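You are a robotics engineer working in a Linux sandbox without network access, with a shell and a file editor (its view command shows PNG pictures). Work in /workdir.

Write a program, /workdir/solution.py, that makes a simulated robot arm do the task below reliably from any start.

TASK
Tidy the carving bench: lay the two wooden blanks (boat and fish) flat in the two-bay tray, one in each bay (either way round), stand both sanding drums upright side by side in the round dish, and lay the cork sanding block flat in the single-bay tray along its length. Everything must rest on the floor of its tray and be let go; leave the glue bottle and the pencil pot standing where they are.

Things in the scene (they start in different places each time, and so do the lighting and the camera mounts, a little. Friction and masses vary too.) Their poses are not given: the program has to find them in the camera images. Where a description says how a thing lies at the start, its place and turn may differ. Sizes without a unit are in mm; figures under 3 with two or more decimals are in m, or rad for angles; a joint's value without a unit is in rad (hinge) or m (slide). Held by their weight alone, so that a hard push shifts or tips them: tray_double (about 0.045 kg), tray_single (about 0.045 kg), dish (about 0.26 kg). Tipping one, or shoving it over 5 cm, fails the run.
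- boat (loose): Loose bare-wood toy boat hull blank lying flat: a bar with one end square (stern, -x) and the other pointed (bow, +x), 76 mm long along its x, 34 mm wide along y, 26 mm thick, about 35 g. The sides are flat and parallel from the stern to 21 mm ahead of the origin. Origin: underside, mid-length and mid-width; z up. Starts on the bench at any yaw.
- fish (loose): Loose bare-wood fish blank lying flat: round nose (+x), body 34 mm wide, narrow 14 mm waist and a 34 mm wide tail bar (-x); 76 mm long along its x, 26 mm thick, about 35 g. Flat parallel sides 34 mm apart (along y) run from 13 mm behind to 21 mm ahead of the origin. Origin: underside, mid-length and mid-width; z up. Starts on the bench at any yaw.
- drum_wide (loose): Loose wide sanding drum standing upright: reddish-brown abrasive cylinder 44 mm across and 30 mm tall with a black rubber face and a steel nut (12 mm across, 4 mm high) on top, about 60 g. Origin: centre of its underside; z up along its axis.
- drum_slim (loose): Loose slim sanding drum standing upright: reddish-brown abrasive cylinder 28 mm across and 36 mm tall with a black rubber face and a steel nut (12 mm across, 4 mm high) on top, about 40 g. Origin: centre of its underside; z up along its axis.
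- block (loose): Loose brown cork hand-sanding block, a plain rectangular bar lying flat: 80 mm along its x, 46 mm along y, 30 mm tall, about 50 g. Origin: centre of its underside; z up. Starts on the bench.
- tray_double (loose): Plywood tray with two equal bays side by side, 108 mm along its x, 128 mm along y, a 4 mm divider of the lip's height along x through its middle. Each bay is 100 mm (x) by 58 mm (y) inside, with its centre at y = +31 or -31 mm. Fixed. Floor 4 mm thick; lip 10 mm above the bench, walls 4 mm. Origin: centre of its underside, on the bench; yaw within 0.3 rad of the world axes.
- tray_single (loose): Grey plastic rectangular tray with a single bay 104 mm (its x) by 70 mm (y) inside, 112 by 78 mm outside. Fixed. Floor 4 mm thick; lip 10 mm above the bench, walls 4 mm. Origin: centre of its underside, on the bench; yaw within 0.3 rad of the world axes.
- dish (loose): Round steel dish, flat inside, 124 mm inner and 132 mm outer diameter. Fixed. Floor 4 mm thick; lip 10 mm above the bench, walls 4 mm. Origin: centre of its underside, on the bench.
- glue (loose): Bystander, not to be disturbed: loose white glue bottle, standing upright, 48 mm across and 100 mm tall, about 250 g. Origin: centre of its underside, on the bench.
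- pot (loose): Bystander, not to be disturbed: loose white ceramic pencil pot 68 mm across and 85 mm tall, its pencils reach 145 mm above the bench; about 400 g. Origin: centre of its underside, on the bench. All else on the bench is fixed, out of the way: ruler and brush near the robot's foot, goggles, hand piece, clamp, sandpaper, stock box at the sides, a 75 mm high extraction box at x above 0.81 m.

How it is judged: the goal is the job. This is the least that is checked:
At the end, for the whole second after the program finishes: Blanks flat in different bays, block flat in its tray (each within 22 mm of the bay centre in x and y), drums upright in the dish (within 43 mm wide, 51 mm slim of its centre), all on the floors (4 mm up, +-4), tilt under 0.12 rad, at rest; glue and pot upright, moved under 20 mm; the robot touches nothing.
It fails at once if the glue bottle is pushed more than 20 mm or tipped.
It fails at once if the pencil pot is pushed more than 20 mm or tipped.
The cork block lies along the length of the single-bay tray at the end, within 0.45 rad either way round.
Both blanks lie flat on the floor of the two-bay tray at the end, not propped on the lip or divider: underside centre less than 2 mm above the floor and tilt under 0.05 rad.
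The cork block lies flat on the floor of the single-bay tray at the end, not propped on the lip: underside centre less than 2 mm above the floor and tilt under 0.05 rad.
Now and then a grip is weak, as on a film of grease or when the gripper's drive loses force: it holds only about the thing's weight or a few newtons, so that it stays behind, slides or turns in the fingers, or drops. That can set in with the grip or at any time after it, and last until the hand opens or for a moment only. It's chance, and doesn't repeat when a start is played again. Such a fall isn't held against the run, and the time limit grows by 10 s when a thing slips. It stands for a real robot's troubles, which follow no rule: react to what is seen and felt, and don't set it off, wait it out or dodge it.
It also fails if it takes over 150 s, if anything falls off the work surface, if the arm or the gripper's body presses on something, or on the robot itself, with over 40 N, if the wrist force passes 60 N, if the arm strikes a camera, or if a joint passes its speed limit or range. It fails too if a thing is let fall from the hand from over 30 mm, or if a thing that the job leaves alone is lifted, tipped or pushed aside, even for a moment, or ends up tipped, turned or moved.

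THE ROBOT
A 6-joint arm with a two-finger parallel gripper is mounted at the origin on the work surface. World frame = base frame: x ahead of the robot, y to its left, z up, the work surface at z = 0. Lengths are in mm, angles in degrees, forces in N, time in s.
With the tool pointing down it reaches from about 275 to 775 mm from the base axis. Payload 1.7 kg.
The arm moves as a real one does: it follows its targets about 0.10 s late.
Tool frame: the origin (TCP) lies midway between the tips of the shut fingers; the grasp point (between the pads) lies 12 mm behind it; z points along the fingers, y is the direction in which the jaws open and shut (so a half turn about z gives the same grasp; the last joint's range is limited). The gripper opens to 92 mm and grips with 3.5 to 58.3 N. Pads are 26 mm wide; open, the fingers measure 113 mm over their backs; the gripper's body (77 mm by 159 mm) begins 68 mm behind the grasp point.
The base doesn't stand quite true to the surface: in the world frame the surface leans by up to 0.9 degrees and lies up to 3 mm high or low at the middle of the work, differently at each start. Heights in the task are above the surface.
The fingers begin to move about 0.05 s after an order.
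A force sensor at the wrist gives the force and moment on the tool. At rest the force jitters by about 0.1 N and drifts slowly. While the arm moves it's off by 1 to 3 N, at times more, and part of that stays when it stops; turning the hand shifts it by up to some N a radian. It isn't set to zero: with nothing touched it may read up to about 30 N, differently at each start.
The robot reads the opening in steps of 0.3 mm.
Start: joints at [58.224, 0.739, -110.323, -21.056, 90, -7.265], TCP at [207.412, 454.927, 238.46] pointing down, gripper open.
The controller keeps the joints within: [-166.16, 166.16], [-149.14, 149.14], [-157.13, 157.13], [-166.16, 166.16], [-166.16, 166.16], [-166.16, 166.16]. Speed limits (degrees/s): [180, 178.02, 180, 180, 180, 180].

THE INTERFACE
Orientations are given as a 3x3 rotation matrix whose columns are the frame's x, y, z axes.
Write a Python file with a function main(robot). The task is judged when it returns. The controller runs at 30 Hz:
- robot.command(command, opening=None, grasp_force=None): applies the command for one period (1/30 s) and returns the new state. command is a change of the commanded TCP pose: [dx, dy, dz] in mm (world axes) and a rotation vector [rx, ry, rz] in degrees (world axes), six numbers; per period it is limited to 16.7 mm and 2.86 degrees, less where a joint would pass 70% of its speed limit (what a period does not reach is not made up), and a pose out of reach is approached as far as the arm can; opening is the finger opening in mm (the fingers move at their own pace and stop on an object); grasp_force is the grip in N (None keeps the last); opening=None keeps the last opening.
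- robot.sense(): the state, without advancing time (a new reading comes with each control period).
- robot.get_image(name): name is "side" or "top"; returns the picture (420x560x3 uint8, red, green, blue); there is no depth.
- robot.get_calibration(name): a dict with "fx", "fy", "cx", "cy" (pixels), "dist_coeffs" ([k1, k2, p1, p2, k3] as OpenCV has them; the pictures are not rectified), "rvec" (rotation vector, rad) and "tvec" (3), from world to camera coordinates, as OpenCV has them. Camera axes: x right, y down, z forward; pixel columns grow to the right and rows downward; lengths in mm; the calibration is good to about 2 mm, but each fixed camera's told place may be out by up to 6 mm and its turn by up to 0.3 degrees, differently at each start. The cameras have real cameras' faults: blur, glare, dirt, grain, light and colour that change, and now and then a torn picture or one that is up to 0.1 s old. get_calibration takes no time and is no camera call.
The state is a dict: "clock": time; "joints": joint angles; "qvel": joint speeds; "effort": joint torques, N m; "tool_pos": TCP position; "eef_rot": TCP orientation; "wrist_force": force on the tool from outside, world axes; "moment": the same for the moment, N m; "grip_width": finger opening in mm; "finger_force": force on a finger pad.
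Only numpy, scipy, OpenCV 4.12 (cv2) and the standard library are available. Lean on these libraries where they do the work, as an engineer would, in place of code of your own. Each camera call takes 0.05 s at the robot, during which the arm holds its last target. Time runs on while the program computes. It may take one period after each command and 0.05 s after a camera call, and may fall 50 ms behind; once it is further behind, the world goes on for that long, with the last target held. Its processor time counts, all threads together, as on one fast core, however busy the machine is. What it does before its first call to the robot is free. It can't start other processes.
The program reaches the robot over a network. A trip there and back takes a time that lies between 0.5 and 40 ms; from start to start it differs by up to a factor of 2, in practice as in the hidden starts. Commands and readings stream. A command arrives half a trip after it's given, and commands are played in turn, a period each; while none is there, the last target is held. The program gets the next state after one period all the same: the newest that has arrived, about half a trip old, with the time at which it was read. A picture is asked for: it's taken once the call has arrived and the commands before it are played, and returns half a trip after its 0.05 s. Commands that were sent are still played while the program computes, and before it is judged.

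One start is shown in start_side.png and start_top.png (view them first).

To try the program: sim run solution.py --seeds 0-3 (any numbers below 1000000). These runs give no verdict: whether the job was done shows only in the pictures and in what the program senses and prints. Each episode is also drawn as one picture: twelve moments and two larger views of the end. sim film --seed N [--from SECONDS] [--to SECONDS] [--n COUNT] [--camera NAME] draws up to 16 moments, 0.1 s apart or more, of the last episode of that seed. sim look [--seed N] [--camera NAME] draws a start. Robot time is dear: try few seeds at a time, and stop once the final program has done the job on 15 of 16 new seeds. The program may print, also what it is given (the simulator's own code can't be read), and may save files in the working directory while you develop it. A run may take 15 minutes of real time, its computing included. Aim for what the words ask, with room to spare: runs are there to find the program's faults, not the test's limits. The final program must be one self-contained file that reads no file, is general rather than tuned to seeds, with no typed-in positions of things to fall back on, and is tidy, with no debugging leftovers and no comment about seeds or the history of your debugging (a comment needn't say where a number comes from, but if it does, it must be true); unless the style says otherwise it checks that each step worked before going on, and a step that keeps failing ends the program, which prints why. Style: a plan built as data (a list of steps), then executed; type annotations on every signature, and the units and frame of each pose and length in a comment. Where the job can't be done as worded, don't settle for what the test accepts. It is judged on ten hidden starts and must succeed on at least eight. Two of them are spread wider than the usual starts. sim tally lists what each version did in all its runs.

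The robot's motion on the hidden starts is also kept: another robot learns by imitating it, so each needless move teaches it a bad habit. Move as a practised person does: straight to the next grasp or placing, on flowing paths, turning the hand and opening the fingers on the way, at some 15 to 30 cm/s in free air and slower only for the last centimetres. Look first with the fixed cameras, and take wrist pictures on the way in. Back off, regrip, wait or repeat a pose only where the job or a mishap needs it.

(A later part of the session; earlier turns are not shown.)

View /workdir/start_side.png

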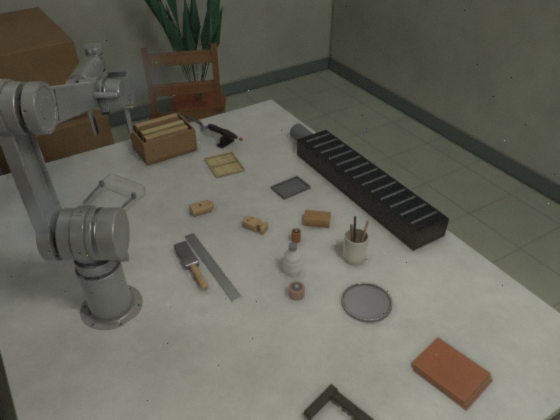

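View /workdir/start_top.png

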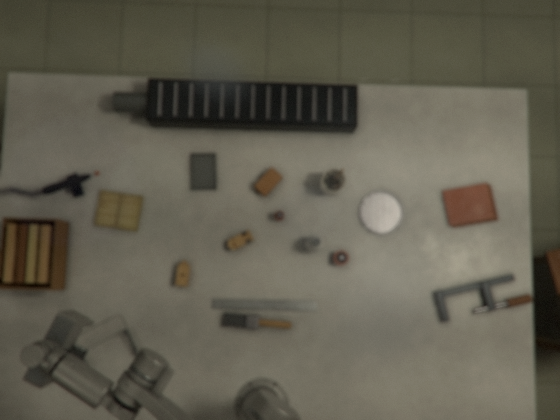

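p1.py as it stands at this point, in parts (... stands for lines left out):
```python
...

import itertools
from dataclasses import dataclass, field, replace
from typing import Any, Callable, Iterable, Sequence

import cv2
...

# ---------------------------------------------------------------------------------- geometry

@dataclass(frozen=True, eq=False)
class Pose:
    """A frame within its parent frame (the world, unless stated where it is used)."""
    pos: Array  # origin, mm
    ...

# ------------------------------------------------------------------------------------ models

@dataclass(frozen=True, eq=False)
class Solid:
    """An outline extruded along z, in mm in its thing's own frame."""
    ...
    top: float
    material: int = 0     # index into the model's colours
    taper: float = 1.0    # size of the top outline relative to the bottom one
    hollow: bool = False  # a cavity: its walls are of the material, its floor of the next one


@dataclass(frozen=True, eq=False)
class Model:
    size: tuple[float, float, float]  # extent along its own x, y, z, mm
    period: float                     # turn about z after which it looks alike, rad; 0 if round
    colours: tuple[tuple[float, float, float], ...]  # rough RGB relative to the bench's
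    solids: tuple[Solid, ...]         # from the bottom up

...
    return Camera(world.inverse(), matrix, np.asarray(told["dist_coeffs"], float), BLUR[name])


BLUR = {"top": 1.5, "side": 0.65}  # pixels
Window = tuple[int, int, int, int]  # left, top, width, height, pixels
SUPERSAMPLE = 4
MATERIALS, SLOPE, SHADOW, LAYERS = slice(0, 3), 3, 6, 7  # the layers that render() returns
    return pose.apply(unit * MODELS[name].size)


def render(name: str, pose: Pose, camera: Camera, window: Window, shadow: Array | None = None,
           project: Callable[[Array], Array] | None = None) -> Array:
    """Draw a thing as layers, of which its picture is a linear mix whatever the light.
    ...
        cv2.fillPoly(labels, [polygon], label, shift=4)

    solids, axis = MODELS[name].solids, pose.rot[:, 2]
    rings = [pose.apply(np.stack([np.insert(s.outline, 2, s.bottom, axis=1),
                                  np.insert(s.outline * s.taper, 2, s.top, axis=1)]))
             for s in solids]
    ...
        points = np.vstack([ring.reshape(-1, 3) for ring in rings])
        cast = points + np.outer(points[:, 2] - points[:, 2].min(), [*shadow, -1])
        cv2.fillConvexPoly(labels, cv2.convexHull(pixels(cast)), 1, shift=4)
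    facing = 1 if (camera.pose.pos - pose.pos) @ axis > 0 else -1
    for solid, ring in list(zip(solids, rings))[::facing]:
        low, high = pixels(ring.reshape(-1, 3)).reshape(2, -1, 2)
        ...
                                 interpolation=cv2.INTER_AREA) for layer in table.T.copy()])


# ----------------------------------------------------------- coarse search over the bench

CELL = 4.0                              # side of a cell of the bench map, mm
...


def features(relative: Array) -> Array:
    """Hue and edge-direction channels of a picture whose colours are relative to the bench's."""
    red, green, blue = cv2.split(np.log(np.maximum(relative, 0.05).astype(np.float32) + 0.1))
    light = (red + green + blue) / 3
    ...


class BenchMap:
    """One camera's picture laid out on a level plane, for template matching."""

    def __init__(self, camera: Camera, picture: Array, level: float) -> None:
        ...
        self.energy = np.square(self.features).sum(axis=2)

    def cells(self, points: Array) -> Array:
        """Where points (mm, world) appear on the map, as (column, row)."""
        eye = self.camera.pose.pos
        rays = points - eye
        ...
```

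```bash
cd /workdir; python3 - <<'E'
s=open('p1.py').read()
s=s[:s.index('# ----------------------------------------------------------- coarse search')]
s=s.replace('''BLUR = {"top": 1.5, "side": 0.65}  # pixels\n''','').replace('''@dataclass(frozen=True, eq=False)
class Camera:''','''BLUR = {"top": 1.5, "side": 0.65}  # each camera's Gaussian sigma, pixels


@dataclass(frozen=True, eq=False)
class Camera:''')
open('p1.py','w').write(s)
E
cat > p2.py <<'E'
# -------------------------------------------------------------- coarse search over the bench

CELL = 4.0                              # side of a cell of the bench map, mm
MAP_ORIGIN = np.array([200.0, -600.0])  # world x, y of the map's first cell, mm
MAP_SHAPE = (300, 160)                  # cells along world y, x
MAP_XY = MAP_ORIGIN + CELL * np.indices(MAP_SHAPE)[::-1].transpose(1, 2, 0)  # mm, world
MAP_REACH = np.linalg.norm(MAP_XY, axis=2)                                   # mm from the base axis
# Cells in the arm's reach that are clear of the fixed clutter around the edge of the bench.
WORK_AREA = ((MAP_REACH > 340) & (MAP_REACH < 800) & (MAP_XY[..., 0] < 790)
             & (np.abs(MAP_XY[..., 1]) < 535))


def features(relative: Array) -> Array:
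    """Hue and edge-direction channels of a picture whose colours are relative to the bench's."""
    red, green, blue = cv2.split(np.log(np.maximum(relative, 0.05).astype(np.float32) + 0.1))
    light = (red + green + blue) / 3
    dx, dy = (cv2.Sobel(light, cv2.CV_32F, *order, scale=1 / 8) for order in ((1, 0), (0, 1)))
    strength = np.hypot(dx, dy) + 1e-6
    gain = 0.4 / (strength * (strength + 0.05))
    return cv2.merge([red - blue, 1.5 * (red - 2 * green + blue),
                      gain * (dx * dx - dy * dy), gain * 2 * dx * dy])


class BenchMap:
    """One camera's picture laid out on a level plane, for template matching."""

    def __init__(self, camera: Camera, picture: Array, level: float,
                 shadow: Array | None = None) -> None:
        """level: world z of the plane, mm; shadow: as for render()."""
        self.camera, self.level, self.shadow = camera, level, shadow
        sparse = cv2.resize(MAP_XY, None, fx=0.25, fy=0.25, interpolation=cv2.INTER_AREA)
        pixels = camera.project(np.insert(sparse, 2, level, axis=2)).reshape(sparse.shape)
        flat = cv2.remap(cv2.GaussianBlur(picture, (0, 0), 0.6),
                         cv2.resize(pixels.astype(np.float32), MAP_SHAPE[::-1]), None,
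                         cv2.INTER_LINEAR, borderMode=cv2.BORDER_REPLICATE)
        bench = cv2.blur(cv2.medianBlur(flat.astype(np.uint8), 61).astype(np.float32), (15, 15))
        self.features = features(flat / (bench + 1))

    def cells(self, points: Array) -> Array:
        """Where points (mm, world) appear on the map, as (column, row)."""
        eye = self.camera.pose.pos
        rays = points - eye
        return ((eye + rays * (self.level - eye[2]) / rays[:, 2:])[:, :2] - MAP_ORIGIN) / CELL

    def without(self, scene: Scene) -> BenchMap:
        """Blank out things that are already accounted for, and their shadows."""
        cover = np.zeros(MAP_SHAPE, np.uint8)
        for name, pose in scene.items():
            points = np.vstack([ring.reshape(-1, 3) for ring in rings_of(name, pose)])
            for outline in (points, cast(points, self.shadow)):
                hull = cv2.convexHull(np.rint(self.cells(outline)).astype(np.int32))
                cv2.fillConvexPoly(cover, hull, 1)
        self.features[cv2.dilate(cover, np.ones((5, 5))) > 0] = 0
        return self

    def match(self, name: str, rot: Array) -> Array:
        """Likeness (up to 1) of a thing resting at each cell, turned by rot."""
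        bands = 5 if name in BYSTANDERS else 1  # a tall thing's perspective changes along the bench
        half = int(np.linalg.norm(MODELS[name].size) / CELL * (0.9 if bands > 1 else 0.5)) + 7
        size = 2 * half + 1
        image = cv2.copyMakeBorder(self.features, half, half, half, half, cv2.BORDER_CONSTANT)
        energy = cv2.transform(image * image, np.ones((1, 4)))
        colours = np.zeros((LAYERS, 3), np.float32)
        colours[:len(MODELS[name].colours)] = np.array(MODELS[name].colours) - 1
        colours[SLOPE], colours[SHADOW] = -0.25 * np.array(MODELS[name].colours[0]), -0.25
        scores = []
        for rows in np.array_split(np.arange(MAP_SHAPE[0]), bands):
            row, column = int(rows.mean()), MAP_SHAPE[1] // 2
            pose = resting(name, np.append(MAP_XY[row, column], 0), rot)
            layers = render(name, pose, self.camera, (column - half, row - half, size, size),
                            self.shadow, self.cells)
            look = features(cv2.GaussianBlur(1 + layers @ colours, (0, 0), 0.8 * self.camera.blur))
            cover = layers[..., MATERIALS].sum(axis=2) + layers[..., SHADOW]
            band, norm = slice(rows[0], rows[-1] + size), np.square(look).sum()
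            found = cv2.matchTemplate(energy[band], cv2.dilate(cover, np.ones((9, 9))), cv2.TM_CCORR)
            scores.append(cv2.matchTemplate(image[band], look, cv2.TM_CCORR)
                          / np.sqrt(norm * (found + 0.03 * norm)))
        return np.vstack(scores)


@dataclass(frozen=True, eq=False)
class Candidate:
    spot: Array  # x, y under the thing's middle, mm, world
    rot: Array
    score: float


def search(name: str, maps: Sequence[BenchMap], allowed: Array = WORK_AREA,
           tilt: Array = np.eye(3), count: int = 5) -> list[Candidate]:
    """The best few places for a thing, tilted by tilt, among the allowed cells."""
    if name in TRAYS and MODELS[name].period:
        yaws = np.add.outer([0, np.pi / 2], [-0.25, 0, 0.25]).ravel()
    else:
        yaws = np.arange(9) * np.pi / 9 if MODELS[name].period or abs(tilt[2, 2]) < 0.5 else [0]
    rots = [turn(2, yaw) @ tilt for yaw in yaws]
    slack = cv2.getStructuringElement(cv2.MORPH_ELLIPSE, (7, 7))  # the cameras disagree a little
    scores = np.zeros((len(rots), *MAP_SHAPE), np.float32)
    for (i, rot), bench_map in itertools.product(enumerate(rots), maps):
        score = bench_map.match(name, rot)
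        scores[i] += (0.8 * cv2.dilate(score, slack) + 0.2 * score) / len(maps)
    best, found = scores.max(axis=0) * allowed, []
    for _ in range(count):
        _, score, _, (column, row) = cv2.minMaxLoc(best)
        found.append(Candidate(MAP_XY[row, column], rots[scores[:, row, column].argmax()], score))
        cv2.circle(best, (column, row), int(45 / CELL), 0, -1)
    return found


def assign(candidates: dict[str, list[Candidate]]) -> dict[str, Candidate]:
    """Give each thing one of its candidates, no two at one spot, for the best total score."""
    names, spots, table = list(candidates), [], {}
    ranked = sorted(((i, c) for i, name in enumerate(names) for c in candidates[name]),
                    key=lambda entry: -entry[1].score)
    for i, found in ranked:
        same = [j for j, spot in enumerate(spots) if np.linalg.norm(spot - found.spot) < 50]
        table.setdefault((i, same[0] if same else len(spots)), found)
        if not same:
            spots.append(found.spot)
    gain = np.full((len(names), len(spots) + len(names)), -10.0)
    for key, found in table.items():
        gain[key] = found.score
    chosen = list(zip(*linear_sum_assignment(gain, maximize=True)))
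    if missing := [names[key[0]] for key in chosen if key not in table]:
        raise Failure(f"cannot find {', '.join(missing)} in the pictures")
    return {names[key[0]]: table[key] for key in chosen}


# ------------------------------------------------------------------- fine fit in one picture

# RGB to brightness and two hues; hue counts for more, as shading and shadows hardly change it.
OPPONENT = np.array([[0.3, 0.3, 0.3], [1, 0, -1], [0.5, -1, 0.5]], np.float32)
PENCILS = 60.0  # height of the pencils over the pot's rim, mm


@dataclass(frozen=True, eq=False)
class Sighting:
    """A thing as one camera sees it; its distance along the line of sight is only assumed."""
    pose: Pose
    pixel: Array    # of the thing's middle
    quality: float  # share of the surrounding picture's detail that the thing explains, 0 to 1
    visible: float  # share of it that no other known thing hides, 0 to 1

    @property
    def weight(self) -> float:
        return self.visible ** 2 * float(np.clip((self.quality - 0.25) / 0.55, 0.01, 1)) ** 2 + 1e-6


class Patch:
    """The part of a picture around one thing, explained by that thing and its neighbours."""

    def __init__(self, name: str, pose: Pose, camera: Camera, picture: Array, others: Scene,
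                 shadow: Array) -> None:
        self.camera, self.shadow = camera, shadow
        outline = camera.project(corners(name, pose))
        limit = np.array(picture.shape[1::-1])
        low = np.clip(outline.min(axis=0) - 9, 0, limit - 8).astype(int)
        high = np.clip(outline.max(axis=0) + 10, low + 8, limit).astype(int)
        self.window = (*low, *(high - low))
        crop = picture[low[1]:high[1], low[0]:high[0]]
        rim = np.vstack([crop[0], crop[-1], crop[:, 0], crop[:, -1]])
        self.colours = (crop / (np.median(rim, axis=0) + 1)) @ OPPONENT.T
        rows, columns = np.indices(crop.shape[:2], np.float32) / max(crop.shape) - 0.5
        self.clear = np.ones_like(rows)
        backdrop = [np.ones_like(rows), rows, columns]
        for other, there in others.items():
            span = camera.project(np.vstack([corners(other, there), there.pos + UP * 145 * (other == "pot")]))
            if (span.max(axis=0) < low - 4).any() or (span.min(axis=0) > high + 4).any():
                continue
            layers = render(other, there, camera, self.window, shadow)
            cover = layers[..., MATERIALS].sum(axis=2)
            if other == "pot":
                pencils = render(other, there.shifted(UP * PENCILS), camera, self.window)
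                cover = np.maximum(cover, 0.8 * pencils[..., MATERIALS].sum(axis=2))
            nearer = (there.pos - pose.pos) @ (camera.pose.pos - pose.pos) > 0
            if other not in TRAYS and (nearer or name in TRAYS):
                self.clear *= np.clip(1 - cv2.dilate(cover, np.ones((3, 3))), 0, 1)
            backdrop.append(layers[..., np.abs(layers).sum(axis=(0, 1)) > 1])
        self.backdrop = np.dstack(backdrop)

    def explain(self, layers: Array, weight: Array, soften: float = 0.0) -> tuple[Array, ...]:
        """Mix a thing's layers and the backdrop to match the picture, both softened (pixels).

        Returns the weighted basis, its pseudo-inverse, the mix and the weighted residual.
        """
        free = 1 - layers[..., MATERIALS].sum(axis=2, keepdims=True)
        basis = self.flatten(np.dstack([layers, self.backdrop * free]), weight, soften)
        target = cv2.GaussianBlur(self.colours, (0, 0), max(soften, 0.1)).reshape(-1, 3) * weight
        inverse = np.linalg.inv(basis.T @ basis + 1e-2 * np.eye(basis.shape[1])) @ basis.T
        mix = inverse @ target
        return basis, inverse, mix, target - basis @ mix

    def flatten(self, image: Array, weight: Array, soften: float) -> Array:
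        """Blur a rendering as the camera does, and by soften (pixels); one weighted row a pixel."""
        blurred = cv2.GaussianBlur(image, (0, 0), np.hypot(self.camera.blur, soften))
        return blurred.reshape(len(weight), -1) * weight

    def misfit(self, layers: Array) -> float:
        return float(np.square(self.explain(layers, self.clear.reshape(-1, 1).astype(float),
                                            0.6)[3]).sum()) + 1e-6

    def fit(self, name: str, pose: Pose,
            schedule: Sequence[float] = (2.5, 2, 1.2, 0.6, 0.4, 0.4)) -> Sighting:
        """Gauss-Newton fit of the thing's place in the picture and its yaw, coarse to fine."""
        camera = self.camera
        weight = clear = self.clear.reshape(-1, 1).astype(float)
        middle, rot = centre(name, pose), pose.rot
        mm_per_pixel = camera.pose.inverse().apply(middle)[2] / camera.matrix[0, 0]
        yaw_unit = 0.06 if MODELS[name].period or abs(rot[2, 2]) < 0.5 else 0.0  # rad

        def draw(yaw: float) -> Array:
            return render(name, posed(name, middle, turn(2, yaw) @ rot), camera, self.window,
                          self.shadow)

        for soften in schedule:
            before = draw(-yaw_unit / 2)
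            after = draw(yaw_unit / 2) if yaw_unit else before
            layers = (before + after) / 2
            basis, inverse, mix, residual = self.explain(layers, weight, soften)
            behind = self.backdrop @ mix[LAYERS:]
            slopes = []
            for change in (-np.gradient(layers, axis=1), -np.gradient(layers, axis=0), after - before):
                cover = change[..., MATERIALS].sum(axis=2, keepdims=True)
                slope = self.flatten(change @ mix[:LAYERS] - cover * behind, weight, soften)
                slopes.append((slope - basis @ (inverse @ slope)).ravel())
            slopes = np.array(slopes)
            step = np.linalg.solve(slopes @ slopes.T + 1e-5 * np.eye(3), slopes @ residual.ravel())
            step = np.clip(step, -2, 2)
            middle = middle + camera.pose.rot[:, :2] @ step[:2] * mm_per_pixel
            rot = turn(2, step[2] * yaw_unit) @ rot
            error = np.square(residual / (weight + 1e-3)).sum(axis=1, keepdims=True)
            weight = clear / np.sqrt(1 + error / (6 * error.mean() + 1e-9))
        layers = draw(0)
        cover = layers[..., MATERIALS].sum(axis=2)
        return Sighting(posed(name, middle, rot), camera.project(middle)[0],
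                        1 - self.misfit(layers) / self.misfit(0 * layers),
                        float((cover * self.clear).sum() / (cover.sum() + 1e-6)))


Sightings = dict[str, Sighting]  # by camera name


def find_shadow(scene: Scene, camera: Camera, picture: Array) -> Array:
    """How far shadows reach (x, y in mm, world) for each mm of height."""
    shadow = np.zeros(2)
    patches = {name: Patch(name, pose, camera, picture, {}, shadow) for name, pose in scene.items()}

    def misfit(trial: Array) -> float:
        return sum(np.log(patch.misfit(render(name, scene[name], camera, patch.window, trial)))
                   for name, patch in patches.items())

    for radius in (0.6, 0.3, 0.15, 0.08):
        shadow = min([shadow, *(shadow + circle(radius, 7))], key=misfit)
    return shadow


# ----------------------------------------------- joint estimate of cameras, bench and things

# Expected size of the corrections: each camera's place (mm) and turn (rad), then the bench's
# height at the middle of the work (mm) and its slopes along x and y.
SPREAD = np.array(([3.0] * 3 + [0.0025] * 3) * len(BLUR) + [1.8, 0.008, 0.008])
WORK_MIDDLE = MAP_XY[WORK_AREA].mean(axis=0)  # mm, world


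@dataclass(eq=False)
class Station:
    """A place where a thing rests or has rested."""
    name: str
    spot: Array   # x, y under its middle, mm, world
    rot: Array
    floor: float  # height over the bench of what it rests on, mm
    sightings: Sightings = field(default_factory=dict)


@dataclass(frozen=True, eq=False)
class Transfer:
    """The hand (TCP poses) took a thing from one station and set it down at another."""
    source: Station
    taken: Pose
    target: Station
    released: Pose


class Survey:
    """Bundle adjustment of the cameras, the bench plane and all stations.

    Sightings tie the cameras to each other. Transfers tie them to the arm: the jaws centre a
    thing, and otherwise it keeps its place in the hand.
    """

    def __init__(self, cameras: dict[str, Camera]) -> None:
        self.told = self.cameras = cameras
        self.correction = np.zeros(len(SPREAD))
        self.stations: list[Station] = []
        self.transfers: list[Transfer] = []

    def bench(self, spot: Array) -> Array:
        """The point of the bench's surface at x, y (mm, world)."""
        return np.append(spot[:2], self.correction[-3] + self.correction[-2:] @ (spot[:2] - WORK_MIDDLE))

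    def pose(self, station: Station) -> Pose:
        return resting(station.name, self.bench(station.spot) + UP * station.floor, station.rot)

    def latest(self) -> dict[str, Station]:
        return {station.name: station for station in self.stations}

    def scene(self, *leave_out: str) -> Scene:
        return {n: self.pose(s) for n, s in self.latest().items() if n not in leave_out}

    def adjust(self) -> None:
        stations, count = self.stations, len(SPREAD)
        heights = np.array([s.floor + half_height(s.name, s.rot) for s in stations])
        seen = {c: [i for i, s in enumerate(stations) if c in s.sightings] for c in self.told}
        pixels = {c: np.array([stations[i].sightings[c].pixel for i in seen[c]]) for c in seen}
        trust = {c: np.array([[np.sqrt(stations[i].sightings[c].weight)  # 1 / pixels
                               / (1.0 if stations[i].name in BYSTANDERS else 0.3)]
                              for i in seen[c]]) for c in seen}

        def residuals(unknowns: Array) -> Array:
            self.correction = unknowns[:count] * SPREAD
            self.cameras = {
                c: replace(told, pose=told.pose @ Pose(move[:3], cv2.Rodrigues(move[3:])[0]))
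                for (c, told), move in zip(self.told.items(), self.correction[:-3].reshape(-1, 6))}
            spots = unknowns[count:].reshape(-1, 2)
            level = self.correction[-3] + (spots - WORK_MIDDLE) @ self.correction[-2:]
            middles = np.column_stack([spots, level + heights])
            errors = [((camera.project(middles[seen[c]]) - pixels[c]) * trust[c]).ravel()
                      for c, camera in self.cameras.items()]
            for move in self.transfers:  # the thing's middle in the tool frame, mm
                before = move.taken.inverse().apply(middles[stations.index(move.source)])
                after = move.released.inverse().apply(middles[stations.index(move.target)])
                errors.append((after - before * [1, 0, 1]) / 0.8)
            errors = np.concatenate(errors)
            robust = 2 * np.sign(errors) * np.sqrt(np.log1p(np.square(errors / 2)))  # Cauchy loss
            return np.concatenate([unknowns[:count], robust])

        start = np.concatenate([self.correction / SPREAD, *(s.spot for s in stations)])
        best = least_squares(residuals, start, ftol=3e-3, max_nfev=25).x
        residuals(best)
        for station, spot in zip(stations, best[count:].reshape(-1, 2)):
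            station.spot = spot


def likeness(sightings: Sightings) -> float:
    """How well one guess at a thing fits all cameras, for comparing guesses at one spot."""
    return -sum(s.visible * np.log(1.001 - s.quality) for s in sightings.values())


def record(station: Station, sightings: Sightings) -> None:
    """Keep the sightings, and turn the station to their weighted mean rotation."""
    station.sightings = sightings
    station.rot = Rotation.from_matrix([s.pose.rot for s in sightings.values()]).mean(
        [s.weight for s in sightings.values()]).as_matrix()


class Eyes:
    """Takes pictures and keeps the survey up to date."""

    def __init__(self, robot: Any) -> None:
        self.robot = robot
        self.survey = Survey({name: read_camera(robot, name) for name in BLUR})
        self.pictures: dict[str, Array] = {}
        self.shadow = np.zeros(2)

    def look(self, frames: int) -> None:
        """Take new pictures; the median of three frames drops a torn one."""
        shots = [{c: self.robot.get_image(c) for c in BLUR} for _ in range(frames)]
        self.pictures = {c: shots[0][c].astype(np.float32) if frames == 1 else
                         np.median([shot[c] for shot in shots], axis=0).astype(np.float32)
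                         for c in BLUR}

    def sight(self, name: str, pose: Pose, others: Scene) -> Sightings:
        return {c: Patch(name, pose, camera, self.pictures[c], others, self.shadow).fit(name, pose)
                for c, camera in self.survey.cameras.items()}

    def sight_either_way(self, name: str, pose: Pose, others: Scene) -> Sightings:
        """As sight(), for a blank that may point either way."""
        reverse = posed(name, centre(name, pose), turn(2, np.pi) @ pose.rot)
        return max((self.sight(name, guess, others) for guess in (pose, reverse)), key=likeness)

    def maps(self, level: float) -> list[BenchMap]:
        """The current pictures laid out at world z = level (mm)."""
        return [BenchMap(camera, self.pictures[c], level, self.shadow)
                for c, camera in self.survey.cameras.items()]

    def survey_bench(self) -> None:
        """Find everything. The bottle, white on white, comes last, once the light is known."""
        survey = self.survey
        self.look(3)
        low = self.maps(12)
        candidates = {name: search(name, low) for name in ("boat", "block", *DRUMS, *TRAYS)}
        candidates.update(fish=candidates["boat"], pot=search("pot", self.maps(60)))
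        survey.stations = [Station(n, c.spot, c.rot, 0) for n, c in assign(candidates).items()]
        self.shadow = find_shadow(survey.scene(*TRAYS, *BLANKS), survey.cameras["top"],
                                  self.pictures["top"])
        blanks = [survey.latest()[name] for name in BLANKS]
        fits = [{name: self.sight_either_way(name, survey.pose(s), survey.scene(s.name))
                 for name in BLANKS} for s in blanks]
        order = max(itertools.permutations(BLANKS),
                    key=lambda names: sum(likeness(fit[n]) for fit, n in zip(fits, names)))
        for station, name, fit in zip(blanks, order, fits):
            station.name = name
            record(station, fit[name])
        self.refine(s for s in survey.stations if s not in blanks)
        self.shadow = find_shadow(survey.scene(*TRAYS, *BLANKS), survey.cameras["top"],
                                  self.pictures["top"])
        scene = survey.scene()
        self.gl = search("glue", [m.without(scene) for m in self.maps(50)], count=3)
        survey.stations.append(Station("glue", self.gl[0].spot, self.gl[0].rot, 0))
        self.refine(survey.stations)

    def refine(self, stations: Iterable[Station]) -> None:
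        for station in stations:
            record(station, self.sight(station.name, self.survey.pose(station),
                                       self.survey.scene(station.name)))
        self.survey.adjust()


E
cat > t2.py <<'E'
import pickle,time,sys,os
exec(open('p1.py').read()+open('p2.py').read())
class Rb:
    def __init__(s,d): s.d=d; s.i={'top':0,'side':0}
    def get_calibration(s,n): return s.d['cal'][n]
    def get_image(s,n): s.i[n]+=1; return s.d[n][(s.i[n]-1)%3]
np.set_printoptions(precision=1,suppress=True,linewidth=200)
def one(s):
    d=pickle.load(open('data/s%s.pkl'%s,'rb'))
    e=Eyes(Rb(d)); t=time.process_time(); e.survey_bench(); t=time.process_time()-t
    sv=e.survey; out=[]; L=sv.latest()
    for n in MODELS:
        st=L[n];a,b=st.sightings['top'],st.sightings['side'];m=centre(n,sv.pose(st))
        r=max(np.linalg.norm(sv.cameras[c].project(m)[0]-st.sightings[c].pixel) for c in BLUR)
        out.append('%s %2d %2d %.1f%s'%(n[-4:],a.quality*100,b.quality*100,r,' %+.0f'%np.degrees(wrap(heading(a.pose.rot[:,0])-heading(b.pose.rot[:,0]))) if MODELS[n].period else ''))
    txt='%s %.1fs '%(s,t)+'|'.join(out)+' '+str([int(100*g.score) for g in getattr(e,'gl',[])])+'\n      '+str(sv.correction/SPREAD)+str(e.shadow)
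    im=cv2.resize(e.pictures['side'].astype('u1'),None,fx=1.5,fy=1.5)
    for n,p in sv.scene().items():
        q=(sv.cameras['side'].project(rings_of(n,p)[0][1])+.5)*1.5-.5
        cv2.polylines(im,[np.rint(q*16).astype('i4')],True,(0,0,255),1,cv2.LINE_AA,4)
    return txt,im[195:600,210:690],{n:(p.pos,p.rot) for n,p in sv.scene().items()}
if __name__=='__main__':
    import multiprocessing as mp
    ids=sys.argv[1:] or range(28)
    res=mp.get_context('fork').Pool(4).map(one,ids)
    for r in res: print(r[0])
    if not sys.argv[1:]: pickle.dump([r[2] for r in res],open('data/scenes.pkl','wb'))
    R=[r[1] for r in res]; R+=[R[0]*0]*(28-len(R))
    cv2.imwrite('v.png',np.vstack([np.hstack(R[i:i+4]) for i in range(0,16,4)])[...,::-1])
    cv2.imwrite('v2.png',np.vstack([np.hstack(R[i:i+4]) for i in range(16,28,4)])[...,::-1])
E
python3 - <<'E'
s=open('/workdir/p1.py').read()
s=s.replace('''def render(name''','''def rings_of(name: str, pose: Pose) -> list[Array]:
    """The bottom and top outline of each of a thing's solids, mm, world."""
    return [pose.apply(solid.rings) for solid in MODELS[name].solids]


def cast(points: Array, shadow: Array) -> Array:
    """Shadow of points (mm, world) on the level of the lowest of them."""
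    return points + np.outer(points[:, 2] - points[:, 2].min(), [*shadow, -1])


def render(name''',1)
a=s.index('    rings = [pose.apply(np.stack');b=s.index('    facing = 1 if')
s=s[:a]+'''    rings = rings_of(name, pose)
    if shadow is not None:
        outline = pixels(cast(np.vstack([ring.reshape(-1, 3) for ring in rings]), shadow))
        cv2.fillConvexPoly(labels, cv2.convexHull(outline), 1, shift=4)
'''+s[b:]
s=s.replace('''its floor of the next one
''','''its floor of the next one

    @cached_property
    def rings(self) -> Array:
        """Its bottom and top outline as points, mm, own frame."""
        return np.stack([np.insert(self.outline, 2, self.bottom, axis=1),
                         np.insert(self.outline * self.taper, 2, self.top, axis=1)])
''').replace('from typing','from functools import cached_property\nfrom typing')
open('/workdir/p1.py','w').write(s)
E
OPENBLAS_NUM_THREADS=1 python3 t2.py
```

View /workdir/v.png

View /workdir/v2.png

```text
0 3.4s boat 91 95 0.2 -1|fish 90 91 0.2 +2|lock 97 96 0.1 -2|wide 93 93 0.1|slim 95 96 0.1|uble 97 55 0.2 +1|ngle 98 97 0.1 -0|dish 90 92 0.2|glue 88 85 0.1|pot 95 84 0.5 [45, 24, 24]
      [ 0.1  0.4 -0.2 -0.5  0.3 -0.1  0.3 -0.3  0.2  0.3  0.6 -0.1 -0.2 -0.3  1. ][ 0.5 -0.7]
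1 3.3s boat 94 92 0.1 +2|fish 91 91 0.2 +1|lock 97 95 0.3 +0|wide 97 97 0.0|slim 91 93 0.2|uble 91 52 0.3 +1|ngle 98 96 0.2 +0|dish 95 96 0.4|glue 78 83 2.6|pot 94 32 0.3 [40, 25, 24]
      [ 0.9 -0.3 -0.2  0.5  1.3  0.  -0.8 -0.7  0.2  1.1 -0.9 -0.1 -0.4 -1.   0.1][ 0.8 -0.4]
2 3.5s boat 93 96 0.1 -0|fish 95 95 0.2 -2|lock 97 97 0.2 -2|wide 96 97 0.3|slim 92 92 0.2|uble 96 42 0.5 -0|ngle 98 98 0.2 -1|dish 97 87 0.0|glue 87 93 1.3|pot 96 78 0.7 [54, 33, 32]
      [-0.3  0.1  0.3 -0.1 -0.3  0.2  0.2  0.  -0.3 -0.3  0.1 -0.1  0.1  0.5  0.9][-0.1 -0.9]
3 3.3s boat 95 93 0.1 -4|fish 94 96 0.2 +1|lock 98 97 0.1 -0|wide 98 96 0.2|slim 95 96 0.1|uble 95 95 0.2 -0|ngle 98 93 0.3 -1|dish 97 82 0.3|glue 84 54 1.3|pot 94 87 0.5 [41, 30, 25]
      [-0.1 -0.1  0.7 -0.1 -0.3  0.4 -0.  -0.6 -0.7  0.7 -0.3 -0.3 -0.1  0.3 -0.4][-0.5 -0.7]
4 3.7s boat 91 94 0.3 +4|fish 95 95 0.3 +2|lock 96 80 0.1 -3|wide 97 96 0.1|slim 96 97 0.1|uble 97 96 0.4 +0|ngle 90 90 0.4 +0|dish 93 97 0.5|glue 89 77 0.6|pot 88 70 0.7 [34, 24, 20]
      [-0.1 -0.2  0.1  0.3 -0.1 -0.9 -0.1  0.2 -0.1  0.1  0.6  0.4  0.1 -1.3 -0.3][0.8 0.2]
5 3.2s boat 93 92 0.1 +0|fish 95 96 0.1 +2|lock 96 93 0.4 -0|wide 97 96 0.1|slim 97 95 0.1|uble 55 39 1.5 -1|ngle 99 98 0.0 -1|dish 98 90 0.3|glue 84 74 0.2|pot 91 47 1.1 [48, 29, 28]
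      [ 0.2 -0.1 -0.3  0.   0.4 -0.9 -0.2  0.2  0.3 -0.4  0.7  0.3  0.  -0.3  1.6][ 0.2 -0.6]
6 3.2s boat 95 96 0.0 -2|fish 71 83 0.1 -1|lock 97 96 0.3 -1|wide 98 97 0.3|slim 95 95 0.3|uble 97 96 0.2 +0|ngle 98 95 0.1 -0|dish 90 58 0.3|glue 81 81 0.8|pot 83 34 4.7 [24, 22, 21]
      [-0.5 -0.3  0.4  0.4 -0.7  0.7 -0.1  0.4 -0.4 -0.4 -0.5 -0.5  0.3 -0.5 -0.4][ 0.8 -0.3]
7 3.2s boat 95 96 0.2 +2|fish 96 95 0.1 +1|lock 97 97 0.1 +0|wide 97 96 0.1|slim 97 97 0.1|uble 70 30 1.1 -1|ngle 99 91 0.1 -1|dish 96 98 0.3|glue 91 79 0.4|pot 97 75 0.4 [39, 27, 26]
      [-0.2  0.4 -0.1 -0.4 -0.2  0.4  0.5  0.   0.1 -0.4  0.3 -0.2  0.   0.4  1. ][-0.7 -0.3]
8 2.9s boat 96 93 0.3 +0|fish 95 92 0.2 +3|lock 97 97 0.0 -1|wide 94 97 0.0|slim 98 94 0.4|uble 84 71 0.2 +0|ngle 96 99 0.0 -0|dish 93 98 0.2|glue 96 77 0.6|pot 95 37 0.6 [51, 36, 23]
      [ 0.2  0.1  0.3 -0.1  0.3  0.3 -0.1 -0.7 -0.3  0.9 -0.3 -0.2 -0.2 -0.1 -0.3][0.6 0.5]
9 2.8s boat 89 89 0.3 +1|fish 92 91 0.1 -2|lock 97 85 0.3 -2|wide 92 94 0.2|slim 95 97 0.2|uble 96 96 0.3 -0|ngle 98 49 2.5 +1|dish 96 55 0.5|glue 91 89 0.8|pot 87 87 0.4 [54, 29, 22]
      [-0.2  0.6  0.2 -0.9 -0.4 -0.4  0.7 -0.4 -0.2  0.7  1.3  0.  -0.1 -0.8 -0.4][ 0.4 -0.8]
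10 3.0s boat 96 94 0.1 -1|fish 94 93 0.3 -5|lock 96 94 0.3 -0|wide 92 93 0.4|slim 95 95 0.2|uble 96 93 0.2 +0|ngle 99 97 0.2 +1|dish 91 93 0.3|glue 93 73 1.1|pot 85 28 2.8 [32, 22, 21]
      [-0.2  0.  -0.4 -0.1 -0.1 -0.5  0.1  0.6  0.4 -0.7  0.8 -0.   0.2 -1.1  0.8][ 0.6 -0.7]
11 3.1s boat 90 95 0.2 -5|fish 93 92 0.3 +1|lock 95 95 0.1 +2|wide 98 97 0.5|slim 94 94 0.2|uble 92 96 0.2 -1|ngle 90 95 0.3 -0|dish 72 53 0.5|glue 71 43 0.6|pot 88 67 0.9 [38, 21, 21]
      [-0.1 -0.4  0.   0.5  0.2  0.  -0.3  0.4 -0.  -0.3 -0.7  0.2  0.2  0.6 -0.2][0.6 0.2]
12 2.6s boat 92 95 0.3 -0|fish 94 94 0.1 -2|lock 96 95 0.1 +0|wide 95 96 0.3|slim 97 96 0.2|uble 97 96 0.1 -0|ngle 97 92 0.2 -1|dish 81 93 0.1|glue 96 80 0.6|pot 95 79 0.2 [43, 25, 23]
      [-0.1  0.4 -0.2 -0.5 -0.1 -1.   0.4 -0.1  0.2  0.4  1.   1.  -0.   0.7 -1.2][-0.1  0.7]
13 2.5s boat 94 97 0.1 -3|fish 94 97 0.1 +3|lock 97 98 0.1 +0|wide 95 94 0.1|slim 89 93 0.3|uble 66 33 0.8 +2|ngle 98 97 0.0 +0|dish 89 76 0.3|glue 92 92 0.2|pot 94 88 0.4 [57, 27, 24]
      [-0.1  0.4  0.4 -0.6 -0.1  0.2  0.4 -0.6 -0.3  0.8  0.6 -0.4 -0.2 -0.9  0.3][ 0.1 -0.6]
14 2.6s boat 94 96 0.3 +0|fish 92 96 0.2 +0|lock 92 96 0.9 +2|wide 96 98 0.2|slim 95 96 0.3|uble 94 53 0.8 -0|ngle 97 98 0.1 -0|dish 75 75 0.2|glue 37 -121 4.8|pot 88 67 0.1 [28, 27, 26]
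      [ 0.2  0.1 -0.1 -0.   0.6 -0.  -0.  -0.2  0.1  0.8 -0.3  0.4 -0.1  0.3 -0.9][-0.6  0.3]
15 2.8s boat 93 95 0.2 +0|fish 94 95 0.2 +1|lock 97 94 0.0 -2|wide 97 96 0.0|slim 96 97 0.1|uble 98 98 0.1 +0|ngle 98 97 0.2 +0|dish 80 92 0.2|glue 94 90 0.6|pot 96 88 0.3 [49, 24, 21]
      [ 0.3  0.2  0.2 -0.2  0.4  0.6  0.  -0.7 -0.2  0.7 -0.3 -0.5 -0.3 -0.2  1. ][-0.4  0.4]
16 3.1s boat 96 96 0.1 +0|fish 94 95 0.1 +2|lock 90 97 0.1 -1|wide 97 97 0.2|slim 96 97 0.5|uble 97 65 0.5 -1|ngle 98 98 0.2 -0|dish 88 83 0.2|glue 86 73 2.5|pot 89 49 1.1 [45, 25, 24]
      [-0.4 -0.4  0.3  0.4 -0.3 -0.6 -0.2  0.6 -0.2 -0.2  0.   0.5  0.3 -0.  -1.1][0.1 0.6]
17 3.4s boat 84 86 0.6 -5|fish 85 92 0.3 -1|lock 97 97 0.2 +0|wide 97 96 0.1|slim 84 92 1.8|uble 98 97 0.1 -1|ngle 98 98 0.1 -0|dish 93 97 0.4|glue 91 94 0.4|pot 95 48 2.4 [46, 22, 21]
      [ 0.6 -0.2 -0.2  0.2  0.5  0.3 -0.5 -0.4  0.2 -0.1 -0.8 -0.2 -0.2  1.   0.9][ 0.3 -0.6]
18 3.4s boat 95 95 0.1 +2|fish 95 94 0.1 +2|lock 96 93 0.2 -0|wide 96 96 0.3|slim 98 97 0.1|uble 91 91 0.1 +0|ngle 95 95 0.3 -0|dish 93 79 0.1|glue 83 76 3.2|pot 90 64 0.5 [29, 24, 23]
      [-0.1  0.2 -0.4 -0.1 -0.2  0.1  0.3  0.4  0.4 -0.9  0.1  0.1  0.1  0.8  0.7][ 0.7 -0.2]
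19 3.6s boat 95 96 0.4 -1|fish 96 95 0.2 -1|lock 98 97 0.1 +1|wide 98 97 0.2|slim 94 97 0.1|uble 97 95 0.5 -0|ngle 94 96 0.2 -1|dish 94 72 0.2|glue 96 76 0.3|pot 92 63 0.9 [39, 32, 25]
      [ 0.2  0.2 -0.3 -0.2  0.7  0.2  0.1 -0.1  0.3  0.1 -0.2 -0.  -0.1  0.6  1.1][0.1 0.6]
20 3.2s boat 89 96 0.9 -1|fish 87 95 0.2 -4|lock 88 97 0.4 +3|wide 93 97 0.1|slim 84 97 1.3|uble 93 98 0.0 -0|ngle 93 88 0.3 -1|dish 72 53 1.1|glue 93 69 1.3|pot 94 72 0.5 [42, 26, 25]
      [-0.6 -0.3  1.2  0.3 -0.8  0.4 -0.  -0.4 -1.2  0.6 -0.6 -0.   0.1  0.7 -1.3][0.6 0.3]
21 3.4s boat 94 97 0.1 -2|fish 94 96 0.1 +3|lock 97 96 0.2 +1|wide 98 97 0.2|slim 98 95 0.1|uble 95 91 0.1 +1|ngle 98 95 0.4 +1|dish 95 98 0.1|glue 92 88 0.9|pot 94 49 0.8 [53, 26, 23]
      [ 0.3  0.4  0.3 -0.5  0.4 -0.   0.1 -1.  -0.3  1.7  0.4 -0.2 -0.4 -1.5 -0.5][-0.6 -0.4]
22 3.4s boat 93 96 0.2 -1|fish 77 93 0.3 +6|lock 95 97 0.3 +1|wide 84 97 0.6|slim 86 95 0.7|uble 76 94 0.3 -1|ngle 97 93 0.3 +0|dish 93 98 0.3|glue 93 91 0.6|pot 83 78 0.1 [61, 24, 24]
      [-0.1  0.2 -0.1 -0.2  0.1 -0.1  0.2  0.1  0.1 -0.   0.2  0.2  0.   0.   0. ][-0.6 -0.4]
23 3.5s boat 96 97 0.1 -1|fish 96 95 0.1 -1|lock 80 82 0.4 -1|wide 97 97 0.1|slim 95 96 0.1|uble 97 97 0.1 -1|ngle 96 97 1.1 -1|dish 95 85 0.1|glue 87 88 1.8|pot 95 70 0.2 [41, 25, 22]
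      [-0.4  0.5  0.2 -0.5 -0.6 -0.4  0.6 -0.1 -0.2  0.5  0.9  0.5  0.  -0.3 -1.8][-0.5  0.3]
24 3.3s boat 96 96 0.2 -0|fish 94 93 0.3 -1|lock 97 96 0.1 +3|wide 98 98 0.0|slim 96 90 0.1|uble 97 96 0.2 -0|ngle 98 97 0.3 -0|dish 96 78 0.2|glue 97 88 0.3|pot 94 67 0.3 [48, 34, 31]
      [ 0.9 -0.2 -0.1  0.2  1.   0.3 -0.6 -0.9  0.1  0.6 -1.  -0.1 -0.4  0.9  1. ][-0.2 -0.6]
25 3.2s boat 93 95 0.1 -1|fish 96 95 0.2 +1|lock 97 96 0.1 +0|wide 97 96 0.3|slim 95 96 0.2|uble 93 45 0.7 -0|ngle 98 98 0.2 +1|dish 65 91 0.4|glue 91 83 0.6|pot 88 52 0.2 [45, 20, 20]
      [-0.2 -0.3 -0.2  0.5 -0.   0.7 -0.1  0.8  0.2 -0.6 -0.7 -0.5  0.3 -1.2 -0.3][-0.6  0.4]
26 3.6s boat 89 90 0.1 -6|fish 84 84 0.2 -5|lock 97 95 0.1 +1|wide 98 97 0.3|slim 73 77 0.5|uble 97 94 0.0 -0|ngle 99 73 0.1 -0|dish 96 94 0.3|glue 35 -527 0.5|pot 90 30 4.3 [28, 26, 23]
      [ 0.3 -0.4 -0.2  0.5  0.5 -0.8 -0.5  0.2  0.2  0.1 -0.1  0.6  0.  -0.2 -0.4][0.6 0.1]
27 3.0s boat 96 93 0.1 -1|fish 96 95 0.1 -1|lock 98 87 0.1 -1|wide 97 97 0.1|slim 97 96 0.3|uble 97 85 0.1 -1|ngle 98 90 0.0 -1|dish 93 91 0.4|glue 96 92 0.5|pot 94 82 0.3 [54, 28, 28]
      [-0.5  0.6  0.5 -0.8 -0.5  0.9  0.7 -0.4 -0.4  0.1  0.2 -0.6 -0.   0.5  0.9][-0.8  0.1]
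```

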